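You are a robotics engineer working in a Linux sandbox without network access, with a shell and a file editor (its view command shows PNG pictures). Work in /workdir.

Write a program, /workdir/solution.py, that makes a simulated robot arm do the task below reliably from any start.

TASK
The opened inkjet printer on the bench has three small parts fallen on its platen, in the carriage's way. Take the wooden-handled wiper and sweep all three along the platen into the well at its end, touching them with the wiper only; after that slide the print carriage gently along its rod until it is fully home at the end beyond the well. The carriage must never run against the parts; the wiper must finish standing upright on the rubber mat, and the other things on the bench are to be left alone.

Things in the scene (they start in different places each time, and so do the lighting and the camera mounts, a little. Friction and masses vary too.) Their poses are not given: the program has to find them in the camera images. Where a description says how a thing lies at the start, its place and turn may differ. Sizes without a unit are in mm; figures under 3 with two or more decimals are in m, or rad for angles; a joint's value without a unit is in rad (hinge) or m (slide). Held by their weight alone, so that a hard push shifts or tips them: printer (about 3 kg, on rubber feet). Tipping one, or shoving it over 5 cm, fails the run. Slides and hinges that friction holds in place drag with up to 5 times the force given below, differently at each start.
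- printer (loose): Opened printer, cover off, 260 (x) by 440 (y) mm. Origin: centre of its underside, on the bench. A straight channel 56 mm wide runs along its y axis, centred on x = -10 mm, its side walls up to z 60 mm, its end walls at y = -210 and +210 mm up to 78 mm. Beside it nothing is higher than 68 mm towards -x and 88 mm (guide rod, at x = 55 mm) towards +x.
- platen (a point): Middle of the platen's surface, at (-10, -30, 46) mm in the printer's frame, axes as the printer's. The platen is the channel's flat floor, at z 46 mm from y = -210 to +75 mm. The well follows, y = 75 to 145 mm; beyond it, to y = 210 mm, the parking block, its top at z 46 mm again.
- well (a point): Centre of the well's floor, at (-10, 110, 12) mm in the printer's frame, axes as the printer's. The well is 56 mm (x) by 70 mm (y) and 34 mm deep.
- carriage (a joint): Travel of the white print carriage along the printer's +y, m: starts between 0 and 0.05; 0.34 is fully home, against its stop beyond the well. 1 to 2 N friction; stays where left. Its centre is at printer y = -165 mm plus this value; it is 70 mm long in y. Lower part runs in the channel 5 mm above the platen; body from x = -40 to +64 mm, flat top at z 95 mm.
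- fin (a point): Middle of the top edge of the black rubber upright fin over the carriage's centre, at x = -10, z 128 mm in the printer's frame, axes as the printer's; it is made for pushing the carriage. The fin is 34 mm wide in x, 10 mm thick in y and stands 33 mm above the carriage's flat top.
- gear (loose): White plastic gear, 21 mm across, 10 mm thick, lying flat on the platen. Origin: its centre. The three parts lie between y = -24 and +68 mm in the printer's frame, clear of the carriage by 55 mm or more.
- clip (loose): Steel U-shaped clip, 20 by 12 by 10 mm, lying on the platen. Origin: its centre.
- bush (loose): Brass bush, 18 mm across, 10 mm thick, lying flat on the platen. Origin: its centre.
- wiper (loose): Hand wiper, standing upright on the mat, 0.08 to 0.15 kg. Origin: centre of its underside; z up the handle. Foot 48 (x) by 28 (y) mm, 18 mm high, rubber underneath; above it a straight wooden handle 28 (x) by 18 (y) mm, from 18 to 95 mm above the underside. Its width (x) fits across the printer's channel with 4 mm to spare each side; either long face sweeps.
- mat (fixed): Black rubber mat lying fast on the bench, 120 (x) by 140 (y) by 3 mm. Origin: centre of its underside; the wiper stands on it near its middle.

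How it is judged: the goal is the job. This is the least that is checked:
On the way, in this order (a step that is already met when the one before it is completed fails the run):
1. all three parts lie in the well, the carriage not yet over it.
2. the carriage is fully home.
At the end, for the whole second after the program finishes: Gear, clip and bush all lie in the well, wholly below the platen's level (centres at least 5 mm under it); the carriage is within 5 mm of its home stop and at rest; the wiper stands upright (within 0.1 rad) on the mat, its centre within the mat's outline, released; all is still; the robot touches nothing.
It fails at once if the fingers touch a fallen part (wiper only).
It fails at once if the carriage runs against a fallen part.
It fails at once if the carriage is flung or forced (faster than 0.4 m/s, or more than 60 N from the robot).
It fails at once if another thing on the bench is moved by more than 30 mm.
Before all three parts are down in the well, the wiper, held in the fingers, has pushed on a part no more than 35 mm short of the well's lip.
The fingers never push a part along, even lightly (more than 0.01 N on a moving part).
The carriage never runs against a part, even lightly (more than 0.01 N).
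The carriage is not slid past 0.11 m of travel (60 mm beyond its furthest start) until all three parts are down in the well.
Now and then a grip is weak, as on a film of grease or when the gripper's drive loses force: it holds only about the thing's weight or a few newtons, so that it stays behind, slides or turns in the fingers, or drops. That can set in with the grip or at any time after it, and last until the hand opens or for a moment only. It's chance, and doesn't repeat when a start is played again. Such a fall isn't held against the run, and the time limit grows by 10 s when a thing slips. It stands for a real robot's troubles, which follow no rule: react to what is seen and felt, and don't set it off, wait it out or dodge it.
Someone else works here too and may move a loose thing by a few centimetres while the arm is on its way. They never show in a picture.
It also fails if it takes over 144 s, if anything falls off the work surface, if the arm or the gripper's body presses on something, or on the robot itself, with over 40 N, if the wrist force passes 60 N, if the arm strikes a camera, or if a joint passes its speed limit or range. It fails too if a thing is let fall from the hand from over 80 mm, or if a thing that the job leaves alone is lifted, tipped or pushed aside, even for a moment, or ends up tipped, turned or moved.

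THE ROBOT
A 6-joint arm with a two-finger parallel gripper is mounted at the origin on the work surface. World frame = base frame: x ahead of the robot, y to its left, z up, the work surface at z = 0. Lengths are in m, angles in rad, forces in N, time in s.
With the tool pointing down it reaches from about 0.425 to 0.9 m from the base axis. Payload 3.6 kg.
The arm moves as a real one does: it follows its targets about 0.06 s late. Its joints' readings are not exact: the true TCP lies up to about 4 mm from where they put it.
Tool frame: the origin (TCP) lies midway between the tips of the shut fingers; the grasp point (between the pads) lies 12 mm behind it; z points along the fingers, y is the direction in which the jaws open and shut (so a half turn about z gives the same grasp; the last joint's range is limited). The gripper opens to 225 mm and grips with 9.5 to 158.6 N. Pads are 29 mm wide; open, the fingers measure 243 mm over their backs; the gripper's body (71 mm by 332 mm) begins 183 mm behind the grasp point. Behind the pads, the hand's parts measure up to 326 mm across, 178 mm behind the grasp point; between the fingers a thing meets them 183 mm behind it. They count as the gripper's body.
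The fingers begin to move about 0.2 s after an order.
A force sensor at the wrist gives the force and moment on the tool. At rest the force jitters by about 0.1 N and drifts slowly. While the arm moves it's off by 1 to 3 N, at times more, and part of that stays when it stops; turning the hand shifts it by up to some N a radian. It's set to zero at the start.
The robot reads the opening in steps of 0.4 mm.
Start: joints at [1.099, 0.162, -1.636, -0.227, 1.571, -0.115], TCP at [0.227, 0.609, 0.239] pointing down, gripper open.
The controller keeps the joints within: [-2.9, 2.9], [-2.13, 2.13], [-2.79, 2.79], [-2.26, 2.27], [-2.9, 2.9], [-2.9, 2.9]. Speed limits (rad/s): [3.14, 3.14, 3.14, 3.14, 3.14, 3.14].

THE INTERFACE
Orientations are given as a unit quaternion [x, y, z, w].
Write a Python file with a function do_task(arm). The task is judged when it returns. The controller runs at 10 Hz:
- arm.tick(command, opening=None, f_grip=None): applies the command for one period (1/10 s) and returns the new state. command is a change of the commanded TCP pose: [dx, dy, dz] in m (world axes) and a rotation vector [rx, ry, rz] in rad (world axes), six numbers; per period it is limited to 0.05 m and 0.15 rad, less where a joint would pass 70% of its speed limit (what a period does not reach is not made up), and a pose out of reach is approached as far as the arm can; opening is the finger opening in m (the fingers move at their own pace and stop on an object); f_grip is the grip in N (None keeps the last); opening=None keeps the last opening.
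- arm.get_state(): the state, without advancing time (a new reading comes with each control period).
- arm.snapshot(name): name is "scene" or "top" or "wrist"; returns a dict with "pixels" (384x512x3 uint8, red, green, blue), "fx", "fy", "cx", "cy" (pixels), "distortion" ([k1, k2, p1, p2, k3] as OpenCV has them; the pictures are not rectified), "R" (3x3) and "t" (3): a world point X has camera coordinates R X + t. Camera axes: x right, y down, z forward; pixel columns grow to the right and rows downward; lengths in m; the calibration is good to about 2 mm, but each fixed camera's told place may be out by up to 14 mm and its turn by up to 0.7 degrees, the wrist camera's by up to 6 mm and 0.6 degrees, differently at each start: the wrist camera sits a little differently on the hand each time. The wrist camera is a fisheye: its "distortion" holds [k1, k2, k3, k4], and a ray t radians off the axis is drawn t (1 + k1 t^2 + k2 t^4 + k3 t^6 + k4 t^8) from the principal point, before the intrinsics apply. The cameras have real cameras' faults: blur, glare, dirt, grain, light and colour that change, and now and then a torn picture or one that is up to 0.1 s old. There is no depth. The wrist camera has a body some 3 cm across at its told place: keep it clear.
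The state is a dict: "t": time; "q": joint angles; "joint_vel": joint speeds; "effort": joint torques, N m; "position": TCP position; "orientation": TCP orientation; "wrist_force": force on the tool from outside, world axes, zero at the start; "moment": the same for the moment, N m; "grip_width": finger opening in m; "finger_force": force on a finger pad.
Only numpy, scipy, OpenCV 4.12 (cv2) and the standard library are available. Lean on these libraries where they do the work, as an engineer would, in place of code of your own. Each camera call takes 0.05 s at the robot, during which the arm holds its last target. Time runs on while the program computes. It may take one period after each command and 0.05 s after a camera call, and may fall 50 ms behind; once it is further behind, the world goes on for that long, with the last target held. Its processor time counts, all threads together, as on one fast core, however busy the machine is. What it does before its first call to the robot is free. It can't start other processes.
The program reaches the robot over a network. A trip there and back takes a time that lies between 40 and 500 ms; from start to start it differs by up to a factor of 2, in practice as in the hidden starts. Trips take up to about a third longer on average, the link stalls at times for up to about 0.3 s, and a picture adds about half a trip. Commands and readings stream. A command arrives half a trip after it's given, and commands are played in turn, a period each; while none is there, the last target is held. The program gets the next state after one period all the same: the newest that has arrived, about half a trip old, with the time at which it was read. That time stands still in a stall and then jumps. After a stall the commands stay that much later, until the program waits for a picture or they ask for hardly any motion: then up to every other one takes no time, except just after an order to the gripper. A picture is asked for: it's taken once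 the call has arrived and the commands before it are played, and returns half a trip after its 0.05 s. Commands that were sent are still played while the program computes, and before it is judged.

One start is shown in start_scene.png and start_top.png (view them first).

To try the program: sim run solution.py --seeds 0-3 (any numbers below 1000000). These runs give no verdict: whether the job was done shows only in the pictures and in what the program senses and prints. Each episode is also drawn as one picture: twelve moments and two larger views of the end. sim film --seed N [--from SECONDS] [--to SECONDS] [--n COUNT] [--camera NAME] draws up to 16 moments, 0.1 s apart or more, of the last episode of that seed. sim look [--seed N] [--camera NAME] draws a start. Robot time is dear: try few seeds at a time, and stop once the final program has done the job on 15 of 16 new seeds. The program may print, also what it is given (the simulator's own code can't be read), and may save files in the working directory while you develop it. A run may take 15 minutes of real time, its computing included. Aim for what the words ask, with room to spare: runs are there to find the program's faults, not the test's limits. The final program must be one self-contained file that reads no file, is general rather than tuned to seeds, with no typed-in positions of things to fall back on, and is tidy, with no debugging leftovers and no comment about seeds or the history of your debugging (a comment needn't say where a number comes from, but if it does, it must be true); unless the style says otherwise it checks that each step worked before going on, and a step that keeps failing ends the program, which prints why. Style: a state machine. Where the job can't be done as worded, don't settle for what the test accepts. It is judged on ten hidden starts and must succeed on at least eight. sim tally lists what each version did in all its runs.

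View /workdir/start_scene.png

View /workdir/start_top.png

```bash
cd /workdir; ls -la; sim --help; sim run --help; sim look --help; sim film --help; nproc; python3 -V
```

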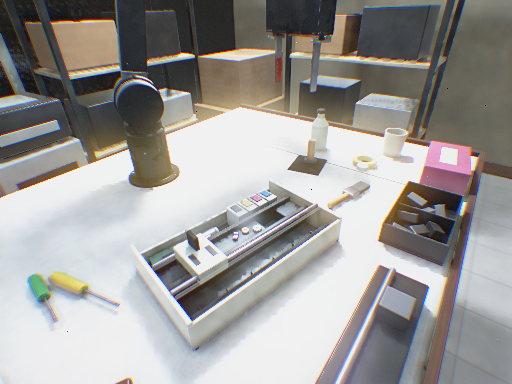

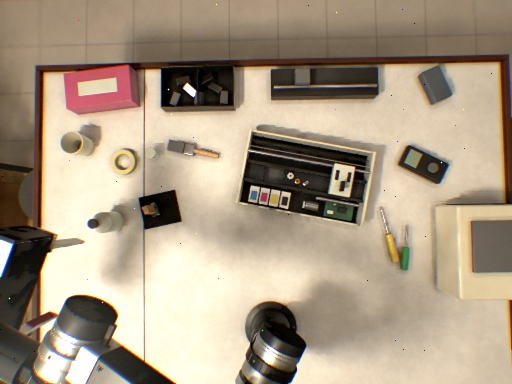

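```text
total 544
drwxr-xr-x  3 agent agent   4096 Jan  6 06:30 .
drwxr-xr-x 23 root  root    4096 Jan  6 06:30 ..
drwxr-xr-x  2 agent agent   4096 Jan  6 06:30 pics
-rw-r--r--  1 agent agent 273817 Jan  1  1970 start_scene.png
-rw-r--r--  1 agent agent 266605 Jan  1  1970 start_top.png
usage: sim [-h] {run,look,film,tally} ...

positional arguments:
  {run,look,film,tally}

options:
  -h, --help            show this help message and exit
usage: sim run [-h] [--seeds SEEDS] [--film] program

positional arguments:
  program

options:
  -h, --help     show this help message and exit
  --seeds SEEDS
  --film
usage: sim look [-h] [--seed SEED] [--camera CAMERA]

options:
  -h, --help       show this help message and exit
  --seed SEED
  --camera CAMERA
usage: sim film [-h] [--seed SEED] [--from START] [--to STOP] [--n N]
                [--camera CAMERA]

options:
  -h, --help       show this help message and exit
  --seed SEED
  --from START
  --to STOP
  --n N
  --camera CAMERA
4
Python 3.13.15
```

```bash
cd /workdir; for s in 1 2 3 4 5 6 7 8; do sim look --seed $s --camera top; done; sim look --seed 1 --camera wrist; sim look --seed 1; ls pics; python3 -c "import matplotlib, PIL; print('ok')"
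```

```text
picture: /workdir/pics/look_1.png
picture: /workdir/pics/look_2.png
picture: /workdir/pics/look_3.png
picture: /workdir/pics/look_4.png
picture: /workdir/pics/look_5.png
picture: /workdir/pics/look_6.png
picture: /workdir/pics/look_7.png
picture: /workdir/pics/look_8.png
picture: /workdir/pics/look_9.png
picture: /workdir/pics/look_10.png
look_1.png
look_10.png
look_2.png
look_3.png
look_4.png
look_5.png
look_6.png
look_7.png
look_8.png
look_9.png
Traceback (most recent call last):
  File "<string>", line 1, in <module>
    import matplotlib, PIL; print('ok')
    ^^^^^^^^^^^^^^^^^^^^^^
ModuleNotFoundError: No module named 'matplotlib'
```

```bash
cd /workdir; python3 -c "
import cv2,numpy as np
I=[cv2.imread(f'pics/look_{i}.png') for i in range(1,11)]
print([i.shape for i in I])
cv2.imwrite('m.png',np.vstack([np.hstack(I[0:3]),np.hstack(I[3:6]),np.hstack(I[6:9])]))"
```

View /workdir/m.png

```text
[(384, 512, 3), (384, 512, 3), (384, 512, 3), (384, 512, 3), (384, 512, 3), (384, 512, 3), (384, 512, 3), (384, 512, 3), (384, 512, 3), (384, 512, 3)]
```

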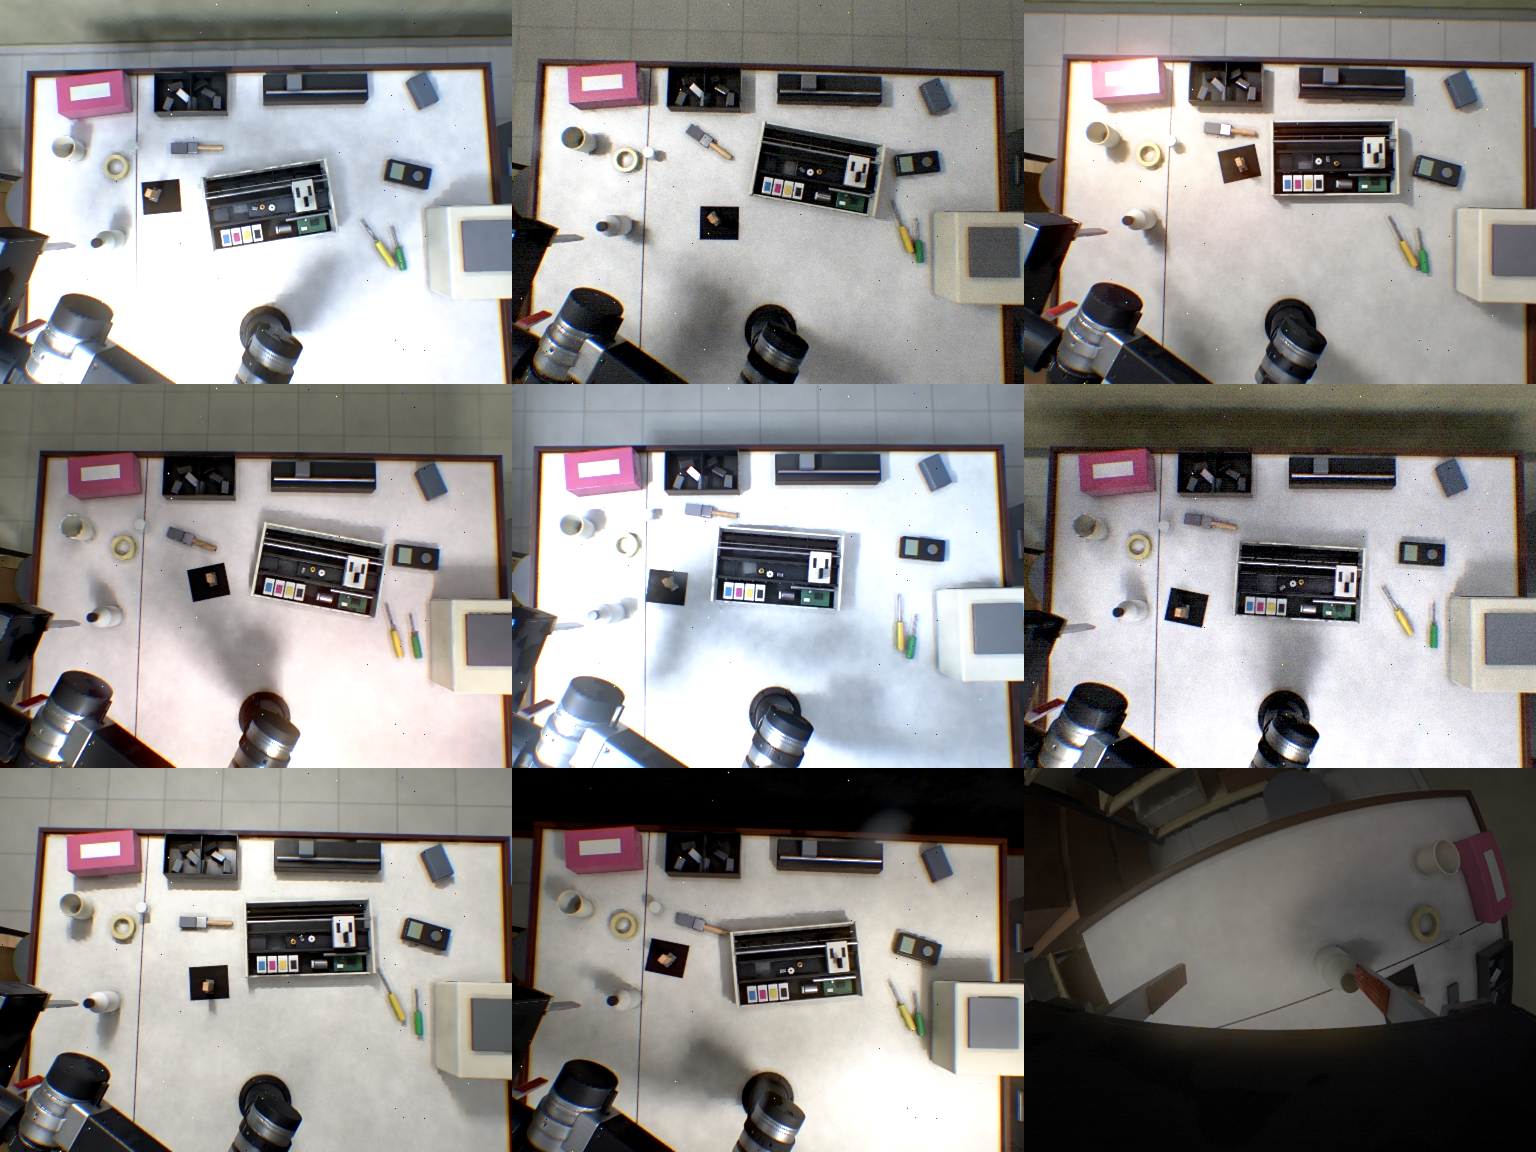

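```bash
cd /workdir; mkdir -p d; cat > probe.py <<'E'
import numpy as np, pickle, cv2
from scipy.spatial.transform import Rotation as Ro
np.set_printoptions(precision=4,suppress=True)
def do_task(arm):
    s=arm.get_state(); print(s)
    Rt=Ro.from_quat(s['orientation']).as_matrix(); print(Rt)
    for n in ('scene','top','wrist'):
        c=arm.snapshot(n); print(n,{k:v for k,v in c.items() if k!='pixels'}); 
        R=np.array(c['R']);C=-R.T@np.array(c['t']); print('C',C, arm.get_state()['t'])
    print('cam in tool',Rt.T@(C-s['position']),Rt.T@R.T)
E
sim run probe.py --seeds 0
```

```text
seed 0: ran (3.93 s)
  peaks (forces smoothed over 0.04 s; joint_speed as a share of its limit): {'wrist_N': 0.29, 'joint_speed': 0.0}
  printed:
    {'t': 0.0, 'q': array([ 1.0987,  0.1618, -1.6363, -0.2264,  1.5708, -0.1153]), 'joint_vel': array([ 0.001 , -0.0005, -0.0022, -0.0013, -0.0015,  0.0001]), 'effort': array([  0.0317, -51.2004,  40.7226, -11.0872,  -0.011 ,   0.0155]), 'position': array([0.2269, 0.6088, 0.238 ]), 'orientation': array([ 0.8214,  0.5704, -0.0004,  0.0002]), 'wrist_force': array([0., 0., 0.]), 'moment': array([-0.0001, -0.0007,  0.0005]), 'finger_force': 0.0, 'grip_width': 0.22479}
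    [[ 0.3493  0.937  -0.0004]
     [ 0.937  -0.3493 -0.0008]
     [-0.0009 -0.0001 -1.    ]]
    scene {'fx': 293.384, 'fy': 293.432, 'cx': 256.524, 'cy': 185.292, 'distortion': array([-0.0328,  0.0366, -0.0002,  0.    , -0.0126]), 'R': array([[ 0.8178,  0.5755,  0.0014],
           [ 0.3146, -0.445 , -0.8384],
           [-0.4818,  0.6861, -0.545 ]]), 't': array([-0.4041, -0.0561,  1.0811])}
    C [ 0.8691 -0.5343  0.5428] 0.5833
    top {'fx': 347.904, 'fy': 347.456, 'cx': 258.196, 'cy': 191.476, 'distortion': array([-0.0541,  0.0611, -0.001 , -0.0001, -0.0206]), 'R': array([[-0.013 , -0.9999,  0.0015],
           [-0.9977,  0.0129, -0.066 ],
           [ 0.066 , -0.0024, -0.9978]]), 't': array([0.0153, 0.5011, 1.2105])}
    C [0.4203 0.0117 1.241 ] 1.5083
    wrist {'fx': 239.18080000000003, 'fy': 239.2576, 'cx': 255.8488, 'cy': 185.8936, 'distortion': array([-0.0225, -0.0009,  0.0005, -0.0008]), 'R': array([[ 0.9367, -0.3501,  0.0012],
           [-0.343 , -0.917 ,  0.2038],
           [-0.0703, -0.1913, -0.979 ]]), 't': array([-0.0102,  0.6091,  0.6701])}
    C [0.2655 0.6832 0.5319] 2.3083
    cam in tool [ 0.0829  0.0102 -0.294 ] [[-0.0009 -0.9792 -0.2029]
     [ 1.     -0.0011  0.0011]
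     [-0.0013 -0.2029  0.9792]]
1 run
```

```bash
cd /workdir; cat > probe.py <<'E'
import numpy as np, pickle, cv2, time
from scipy.spatial.transform import Rotation as Ro
np.set_printoptions(precision=4,suppress=True)
def down(yaw): return Ro.from_euler('z',yaw)*Ro.from_euler('x',np.pi)
def ground(c,uv,z):
    K=np.array([[c['fx'],0,c['cx']],[0,c['fy'],c['cy']],[0,0,1]])
    n=cv2.undistortPoints(np.array(uv,float).reshape(-1,1,2),K,c['distortion']).reshape(-1,2)
    d=np.c_[n,np.ones(len(n))]@c['R'];C=-c['R'].T@c['t']
    return C+d*((z-C[2])/d[:,2:])
def do_task(arm):
    s=arm.get_state(); st={'p':s['position'].copy(),'R':Ro.from_quat(s['orientation'])}
    D=[]
    def snap(n,tag):
        c=arm.snapshot(n); c['state']=arm.get_state(); c['tag']=tag;c['name']=n; D.append(c); return c
    def go(p,yaw,op=None):
        dp=np.array(p)-st['p']; dr=(down(yaw)*st['R'].inv()).as_rotvec()
        n=int(max(np.linalg.norm(dp)/0.02,np.linalg.norm(dr)/0.08,3))+1
        u=np.diff((1-np.cos(np.linspace(0,np.pi,n+1)))/2)
        for k in u: arm.tick(np.r_[dp*k,dr*k],op)
        for _ in range(7): s=arm.tick(np.zeros(6))
        st['p']=np.array(p);st['R']=down(yaw)
        print(s['t'],p,s['position']-p,(Ro.from_quat(s['orientation'])*down(yaw).inv()).as_rotvec(),s['q'],s['wrist_force'])
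    c=snap('top','start');snap('scene','start')
    g=cv2.GaussianBlur(c['pixels'].max(2),(3,3),0)
    m=(g<0.5*np.median(g[100:300,100:400])).astype(np.uint8)
    m[:112]=0;m[270:]=0
    n,l,stt,cen=cv2.connectedComponentsWithStats(cv2.morphologyEx(m,cv2.MORPH_CLOSE,np.ones((3,3))))
    pr=max([i for i in range(1,n) if 220<cen[i][0]<380],key=lambda i:stt[i,4])
    ma=max([i for i in range(1,n) if 130<cen[i][0]<235 and cen[i][1]>150],key=lambda i:stt[i,4])
    P=ground(c,cen[pr],0.06)[0];M=ground(c,cen[ma],0)[0];print(P,M)
    h=np.pi/2
    go([0.3,0.55,0.28],1.2,0.08)
    go([M[0],M[1],0.25],h);snap('wrist','mat')
    go([M[0],M[1],0.13],h);snap('wrist','mat');snap('scene','mat')
    go([M[0],M[1]-0.07,0.13],h);snap('wrist','mat')
    go([M[0],M[1]-0.07,0.2],h)
    go([P[0],P[1],0.2],h);snap('wrist','pr')
    go([P[0],P[1]-0.08,0.15],h);snap('wrist','pr');snap('scene','pr')
    go([P[0]-0.05,P[1],0.16],0);snap('wrist','pr')
    go([P[0],P[1]+0.08,0.15],-h);snap('wrist','pr')
    go([P[0],P[1]-0.05,0.15],-h,0.0);snap('wrist','pr');snap('top','pr')
    pickle.dump(D,open(f'd/p_{int(P[0]*1e4)}.pk','wb'))
E
sim run probe.py --seeds 0-1; ls d
```

```text
seed 0: ran (31.33 s)
  peaks (forces smoothed over 0.04 s; joint_speed as a share of its limit): {'wrist_N': 8.87, 'joint_speed': 0.44}
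  printed:
    [ 0.4937 -0.1828  0.06  ] [0.5359 0.3228 0.    ]
    2.8083 [0.3, 0.55, 0.28] [ 0.     -0.0001 -0.0005] [-0.0004  0.0003 -0.0007] [ 0.9516  0.091  -1.5966 -0.1164  1.5708 -0.2476] [-0.3359  0.4241  0.5402]
    5.1833 [np.float64(0.5358647890665205), np.float64(0.3228352682052469), 0.25] [-0.0015 -0.      0.0015] [ 0.0002 -0.0004 -0.0011] [ 0.4233  0.0957 -1.6743 -0.1996  1.5708 -1.1463] [-0.9541 -0.8672 -0.1694]
    7.3917 [np.float64(0.5358647890665205), np.float64(0.3228352682052469), 0.13] [0.0031 0.0015 0.0078] [ 0.0032 -0.005  -0.    ] [ 0.422   0.2004 -1.9083 -0.5438  1.5716 -1.1488] [-2.0748  0.2038 -1.263 ]
    10.4 [np.float64(0.5358647890665205), np.float64(0.2528352682052469), 0.13] [-0.0011  0.0012 -0.0016] [0.0012 0.0041 0.0002] [ 0.3151  0.1379 -2.0107 -0.5743  1.5732 -1.2559] [-1.7983 -1.1114  0.2889]
    12.4917 [np.float64(0.5358647890665205), np.float64(0.2528352682052469), 0.2] [ 0.0003  0.0002 -0.0001] [ 0.0019 -0.0028 -0.0002] [ 0.3139  0.055  -1.8769 -0.3643  1.5717 -1.2567] [-1.3312  0.5729  2.9615]
    15.35 [np.float64(0.4937055224032576), np.float64(-0.18276744652982052), 0.2] [-0.0015  0.0021 -0.0001] [ 0.0019  0.0022 -0.0002] [-0.4953 -0.1035 -2.0259 -0.3488  1.5714 -2.0659] [-1.3437 -0.8933  0.1819]
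    17.4417 [np.float64(0.4937055224032576), np.float64(-0.26276744652982054), 0.15] [ 0.0021 -0.0012  0.0027] [-0.0015 -0.0031 -0.0002] [-0.6232  0.0337 -2.0512 -0.5175  1.5714 -2.1937] [-1.8643 -1.1705 -1.4028]
    21.8583 [np.float64(0.4437055224032576), np.float64(-0.18276744652982052), 0.16] [ 0.0007 -0.0012  0.0008] [-0.0011 -0.003  -0.0002] [-0.549  -0.1751 -2.2121 -0.4693  1.5714 -0.5488] [ 3.5845 -3.6136  0.3977]
    25.6083 [np.float64(0.4937055224032576), np.float64(-0.10276744652982052), 0.15] [-0.0041  0.0025 -0.0013] [0.0025 0.0049 0.0008] [-0.3527 -0.1044 -2.1886 -0.5079  1.5714  1.2174] [ 0.3631 -8.5114  0.215 ]
    27.9333 [np.float64(0.4937055224032576), np.float64(-0.2327674465298205), 0.15] [0.0001 0.0006 0.0005] [-0.0023  0.0009 -0.0012] [-0.5752  0.0011 -2.0896 -0.5204  1.5683  0.9968] [ -0.4819 -11.9037   0.2064]
seed 1: ran (27.28 s, 0.05 s of it while the program computed)
  peaks (forces smoothed over 0.04 s; joint_speed as a share of its limit): {'wrist_N': 7.57, 'joint_speed': 0.44}
  printed:
    [0.4546 0.0029 0.06  ] [0.4785 0.3808 0.    ]
    2.3083 [0.3, 0.55, 0.28] [ 0.0002 -0.0001 -0.0001] [ 0.     -0.     -0.0006] [ 0.9514  0.0907 -1.5961 -0.116   1.5708 -0.248 ] [-0.0584  0.3601  0.348 ]
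    4.375 [np.float64(0.4784838227810427), np.float64(0.3808196319174633), 0.25] [0.0004 0.0002 0.0025] [ 0.0015 -0.0024  0.0002] [ 0.5495  0.0647 -1.7071 -0.2039  1.5708 -1.0215] [0.9273 0.9423 0.3908]
    6.525 [np.float64(0.4784838227810427), np.float64(0.3808196319174633), 0.13] [-0.0001  0.0002 -0.    ] [0.0006 0.0005 0.0002] [ 0.5495  0.1763 -1.9608 -0.5661  1.5716 -1.0215] [0.8564 0.6294 0.517 ]
    8.8667 [np.float64(0.4784838227810427), np.float64(0.3108196319174633), 0.13] [0.0004 0.0003 0.0003] [ 0.0016  0.0008 -0.0009] [ 0.4436  0.0874 -2.0661 -0.5827  1.5726 -1.1263] [0.5308 0.9779 0.4471]
    10.6667 [np.float64(0.4784838227810427), np.float64(0.3108196319174633), 0.2] [-0.0005 -0.0005 -0.0003] [ 0.0009  0.0002 -0.0007] [ 0.4436  0.004  -1.9284 -0.3618  1.5717 -1.1264] [0.5949 0.9189 0.3031]
    12.9583 [np.float64(0.45458709943502457), np.float64(0.0028863442142220835), 0.2] [0.0003 0.0001 0.0008] [ 0.0005 -0.0005  0.0003] [-0.159  -0.2857 -2.1614 -0.3053  1.5714 -1.7302] [0.8349 0.9554 0.3622]
    14.8833 [np.float64(0.45458709943502457), np.float64(-0.07711365578577792), 0.15] [-0.0004 -0.0001  0.001 ] [ 0.0005 -0.0004 -0.0008] [-0.3319 -0.2138 -2.2703 -0.4859  1.5714 -1.9019] [0.8792 0.9093 0.4168]
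    18.8583 [np.float64(0.4045870994350246), np.float64(0.0028863442142220835), 0.16] [0.0013 0.0006 0.0006] [ 0.0011 -0.002   0.0015] [-0.1781 -0.3868 -2.3434 -0.3876  1.5722 -0.1796] [-3.3101 -0.2135  0.4595]
    22.2333 [np.float64(0.45458709943502457), np.float64(0.08288634421422209), 0.15] [-0.002   0.0004 -0.0005] [-0.0009  0.0028  0.    ] [ 0.0194 -0.2109 -2.2705 -0.486   1.57    1.5902] [-3.7314  3.8923  0.301 ]
    24.4167 [np.float64(0.45458709943502457), np.float64(-0.04711365578577792), 0.15] [ 0.0028 -0.0005  0.0026] [-0.0038 -0.0048 -0.0001] [-0.265  -0.2217 -2.2749 -0.4879  1.5683  1.3059] [-3.8852  3.9389  0.4623]
seed 0 drawn, picture: /workdir/pics/film_3_0.png
seed 1 drawn, picture: /workdir/pics/film_3_1.png
2 run
p_4545.pk
p_4937.pk
```

```bash
cd /workdir; python3 -c "
import cv2,numpy as np,pickle
for f in ('4937','4545'):
    D=pickle.load(open(f'd/p_{f}.pk','rb'))
    I=[c['pixels'][...,::-1] for c in D if c['name']=='wrist']+[D[9]['pixels'][...,::-1]]
    print(len(I))
    cv2.imwrite(f'm{f}.png',np.vstack([np.hstack(I[0:3]),np.hstack(I[3:6]),np.hstack(I[6:9])]))"
```

View /workdir/m4937.png

View /workdir/m4545.png

```text
9
9
```

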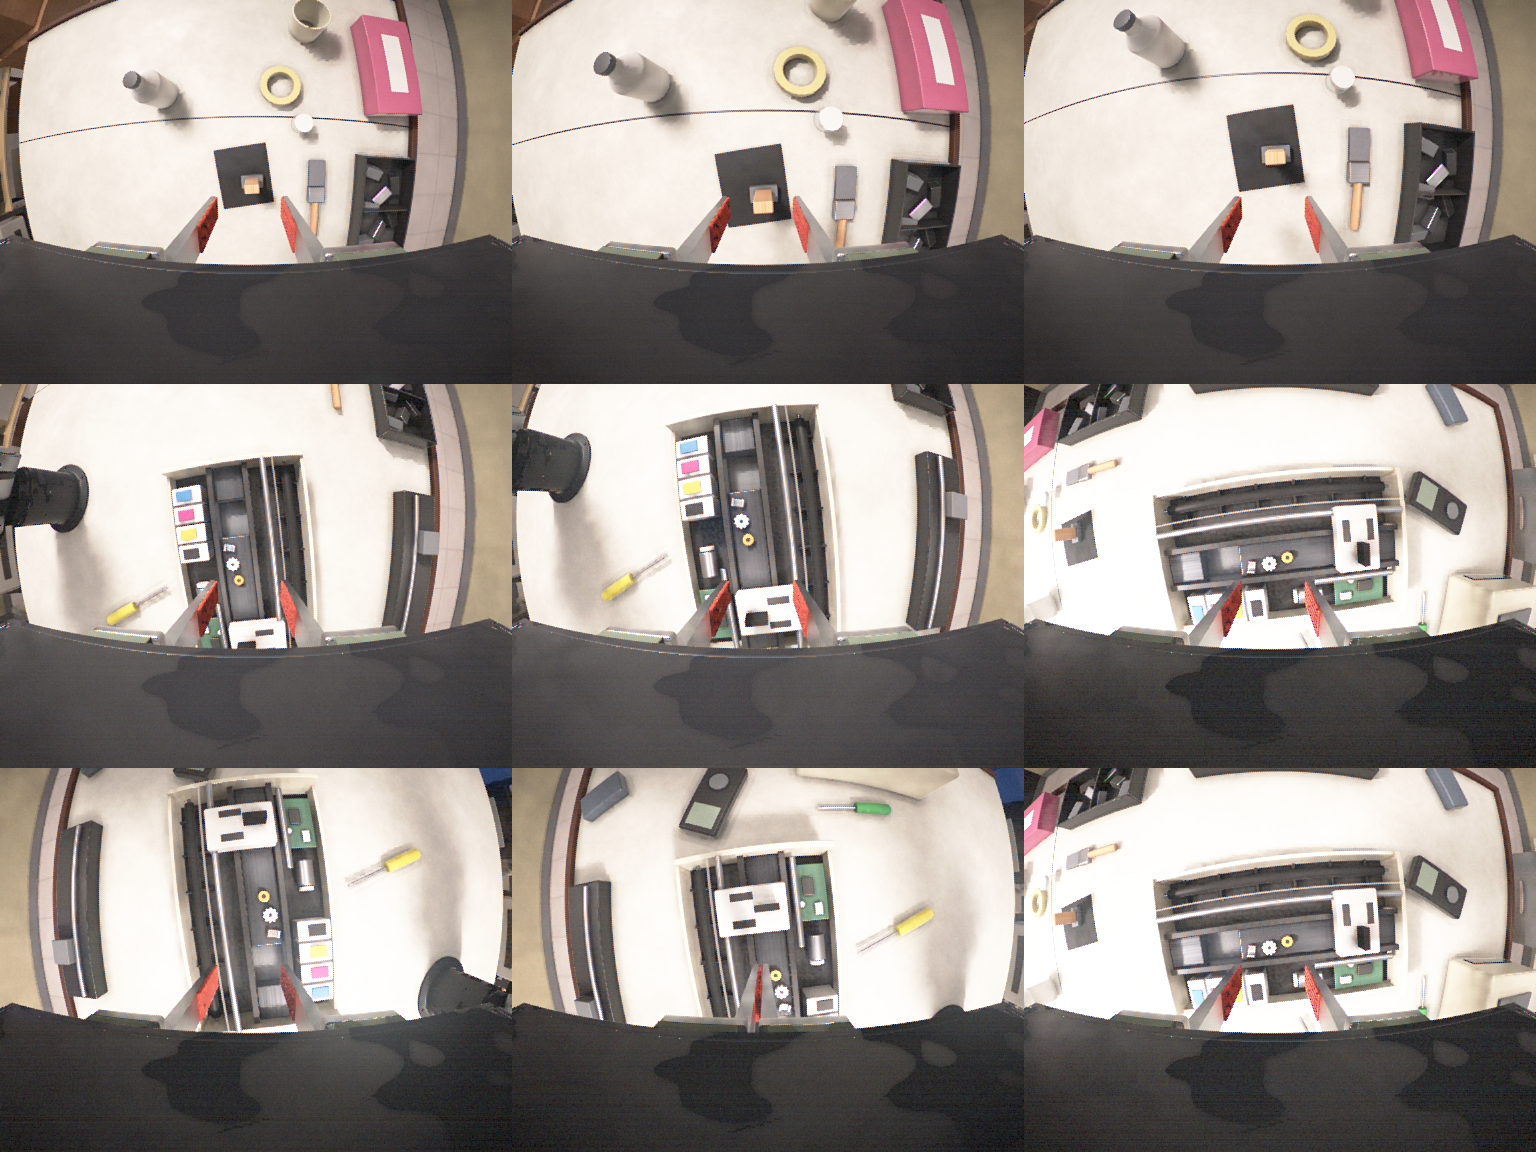

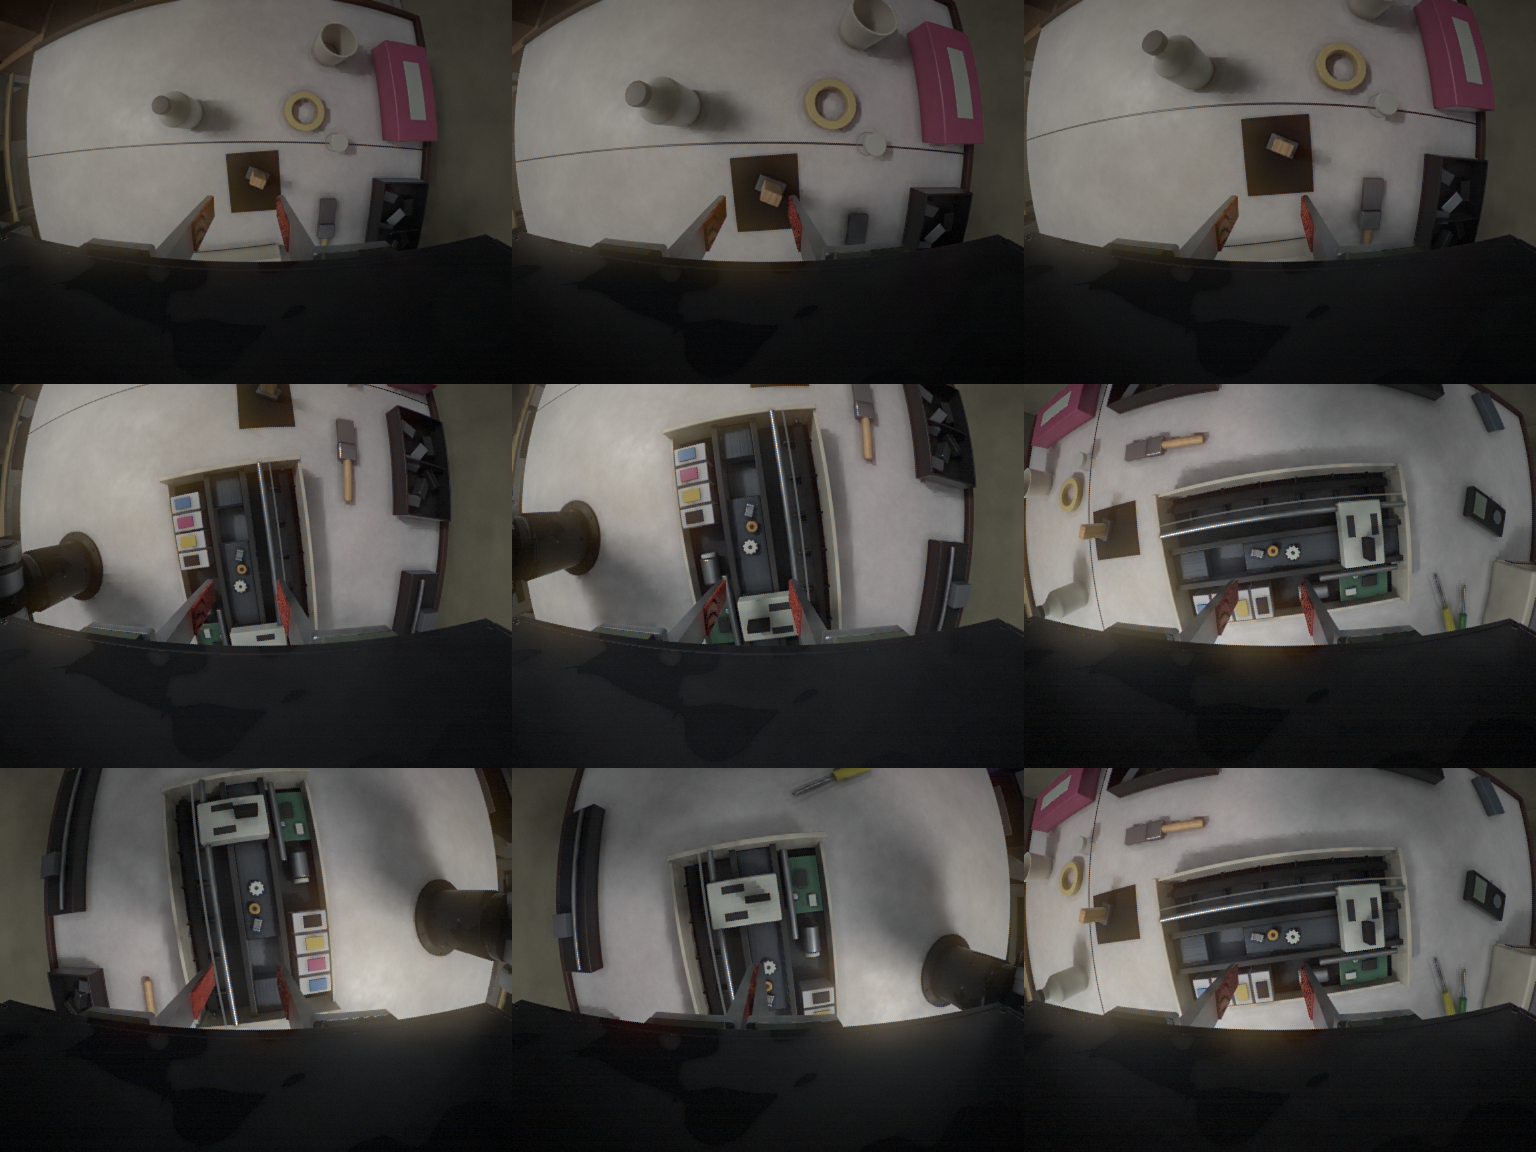

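```bash
cd /workdir; cat > lib.py <<'E'
import cv2,numpy as np,pickle
from scipy.spatial.transform import Rotation as Ro
np.set_printoptions(precision=4,suppress=True,linewidth=160)
def proj(c,X):
    K=np.array([[c['fx'],0,c['cx']],[0,c['fy'],c['cy']],[0,0,1]])
    Y=(X.reshape(-1,3)@c['R'].T+c['t']).reshape(-1,1,3)
    z=np.zeros(3)
    if len(c['distortion'])==4: return cv2.fisheye.projectPoints(Y,z,z,K,c['distortion'])[0].reshape(X.shape[:-1]+(2,))
    return cv2.projectPoints(Y,z,z,K,c['distortion'])[0].reshape(X.shape[:-1]+(2,))
def ortho(c,pose,z,xr,yr,res):
    x,y=np.meshgrid(np.arange(xr[0],xr[1],res),np.arange(yr[1],yr[0],-res))
    cs,sn=np.cos(pose[2]),np.sin(pose[2])
    X=np.dstack([pose[0]+cs*x-sn*y,pose[1]+sn*x+cs*y,x*0+z])
    return cv2.remap(c['pixels'],proj(c,X).astype(np.float32),None,cv2.INTER_CUBIC)
def norm(im,g=0.6):
    return (255*np.clip(im/np.percentile(im,98),0,1)**g).astype(np.uint8)[...,::-1].copy()
E
python3 -c "
from lib import *
I=[]
for f,p in (('4937',(0.505,-0.18,0.09)),('4545',(0.465,0.003,0.14))):
    D=pickle.load(open(f'd/p_{f}.pk','rb'))
    W=[c for c in D if c['name']=='wrist']
    for k in (4,6): I.append(norm(ortho(W[k],p,0.06,(-.15,.15),(-.25,.25),0.0006)))
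cv2.imwrite('m.png',np.hstack(I))
I=[]
for f in ('4937','4545'):
    D=pickle.load(open(f'd/p_{f}.pk','rb'))
    W=[c for c in D if c['name']=='wrist']
    I.append(np.hstack([cv2.resize(norm(W[k]['pixels'])[100:260,180:330],None,fx=4,fy=4,interpolation=cv2.INTER_CUBIC) for k in (0,1,2)]))
cv2.imwrite('m2.png',np.vstack(I))
"
```

View /workdir/m.png

View /workdir/m2.png

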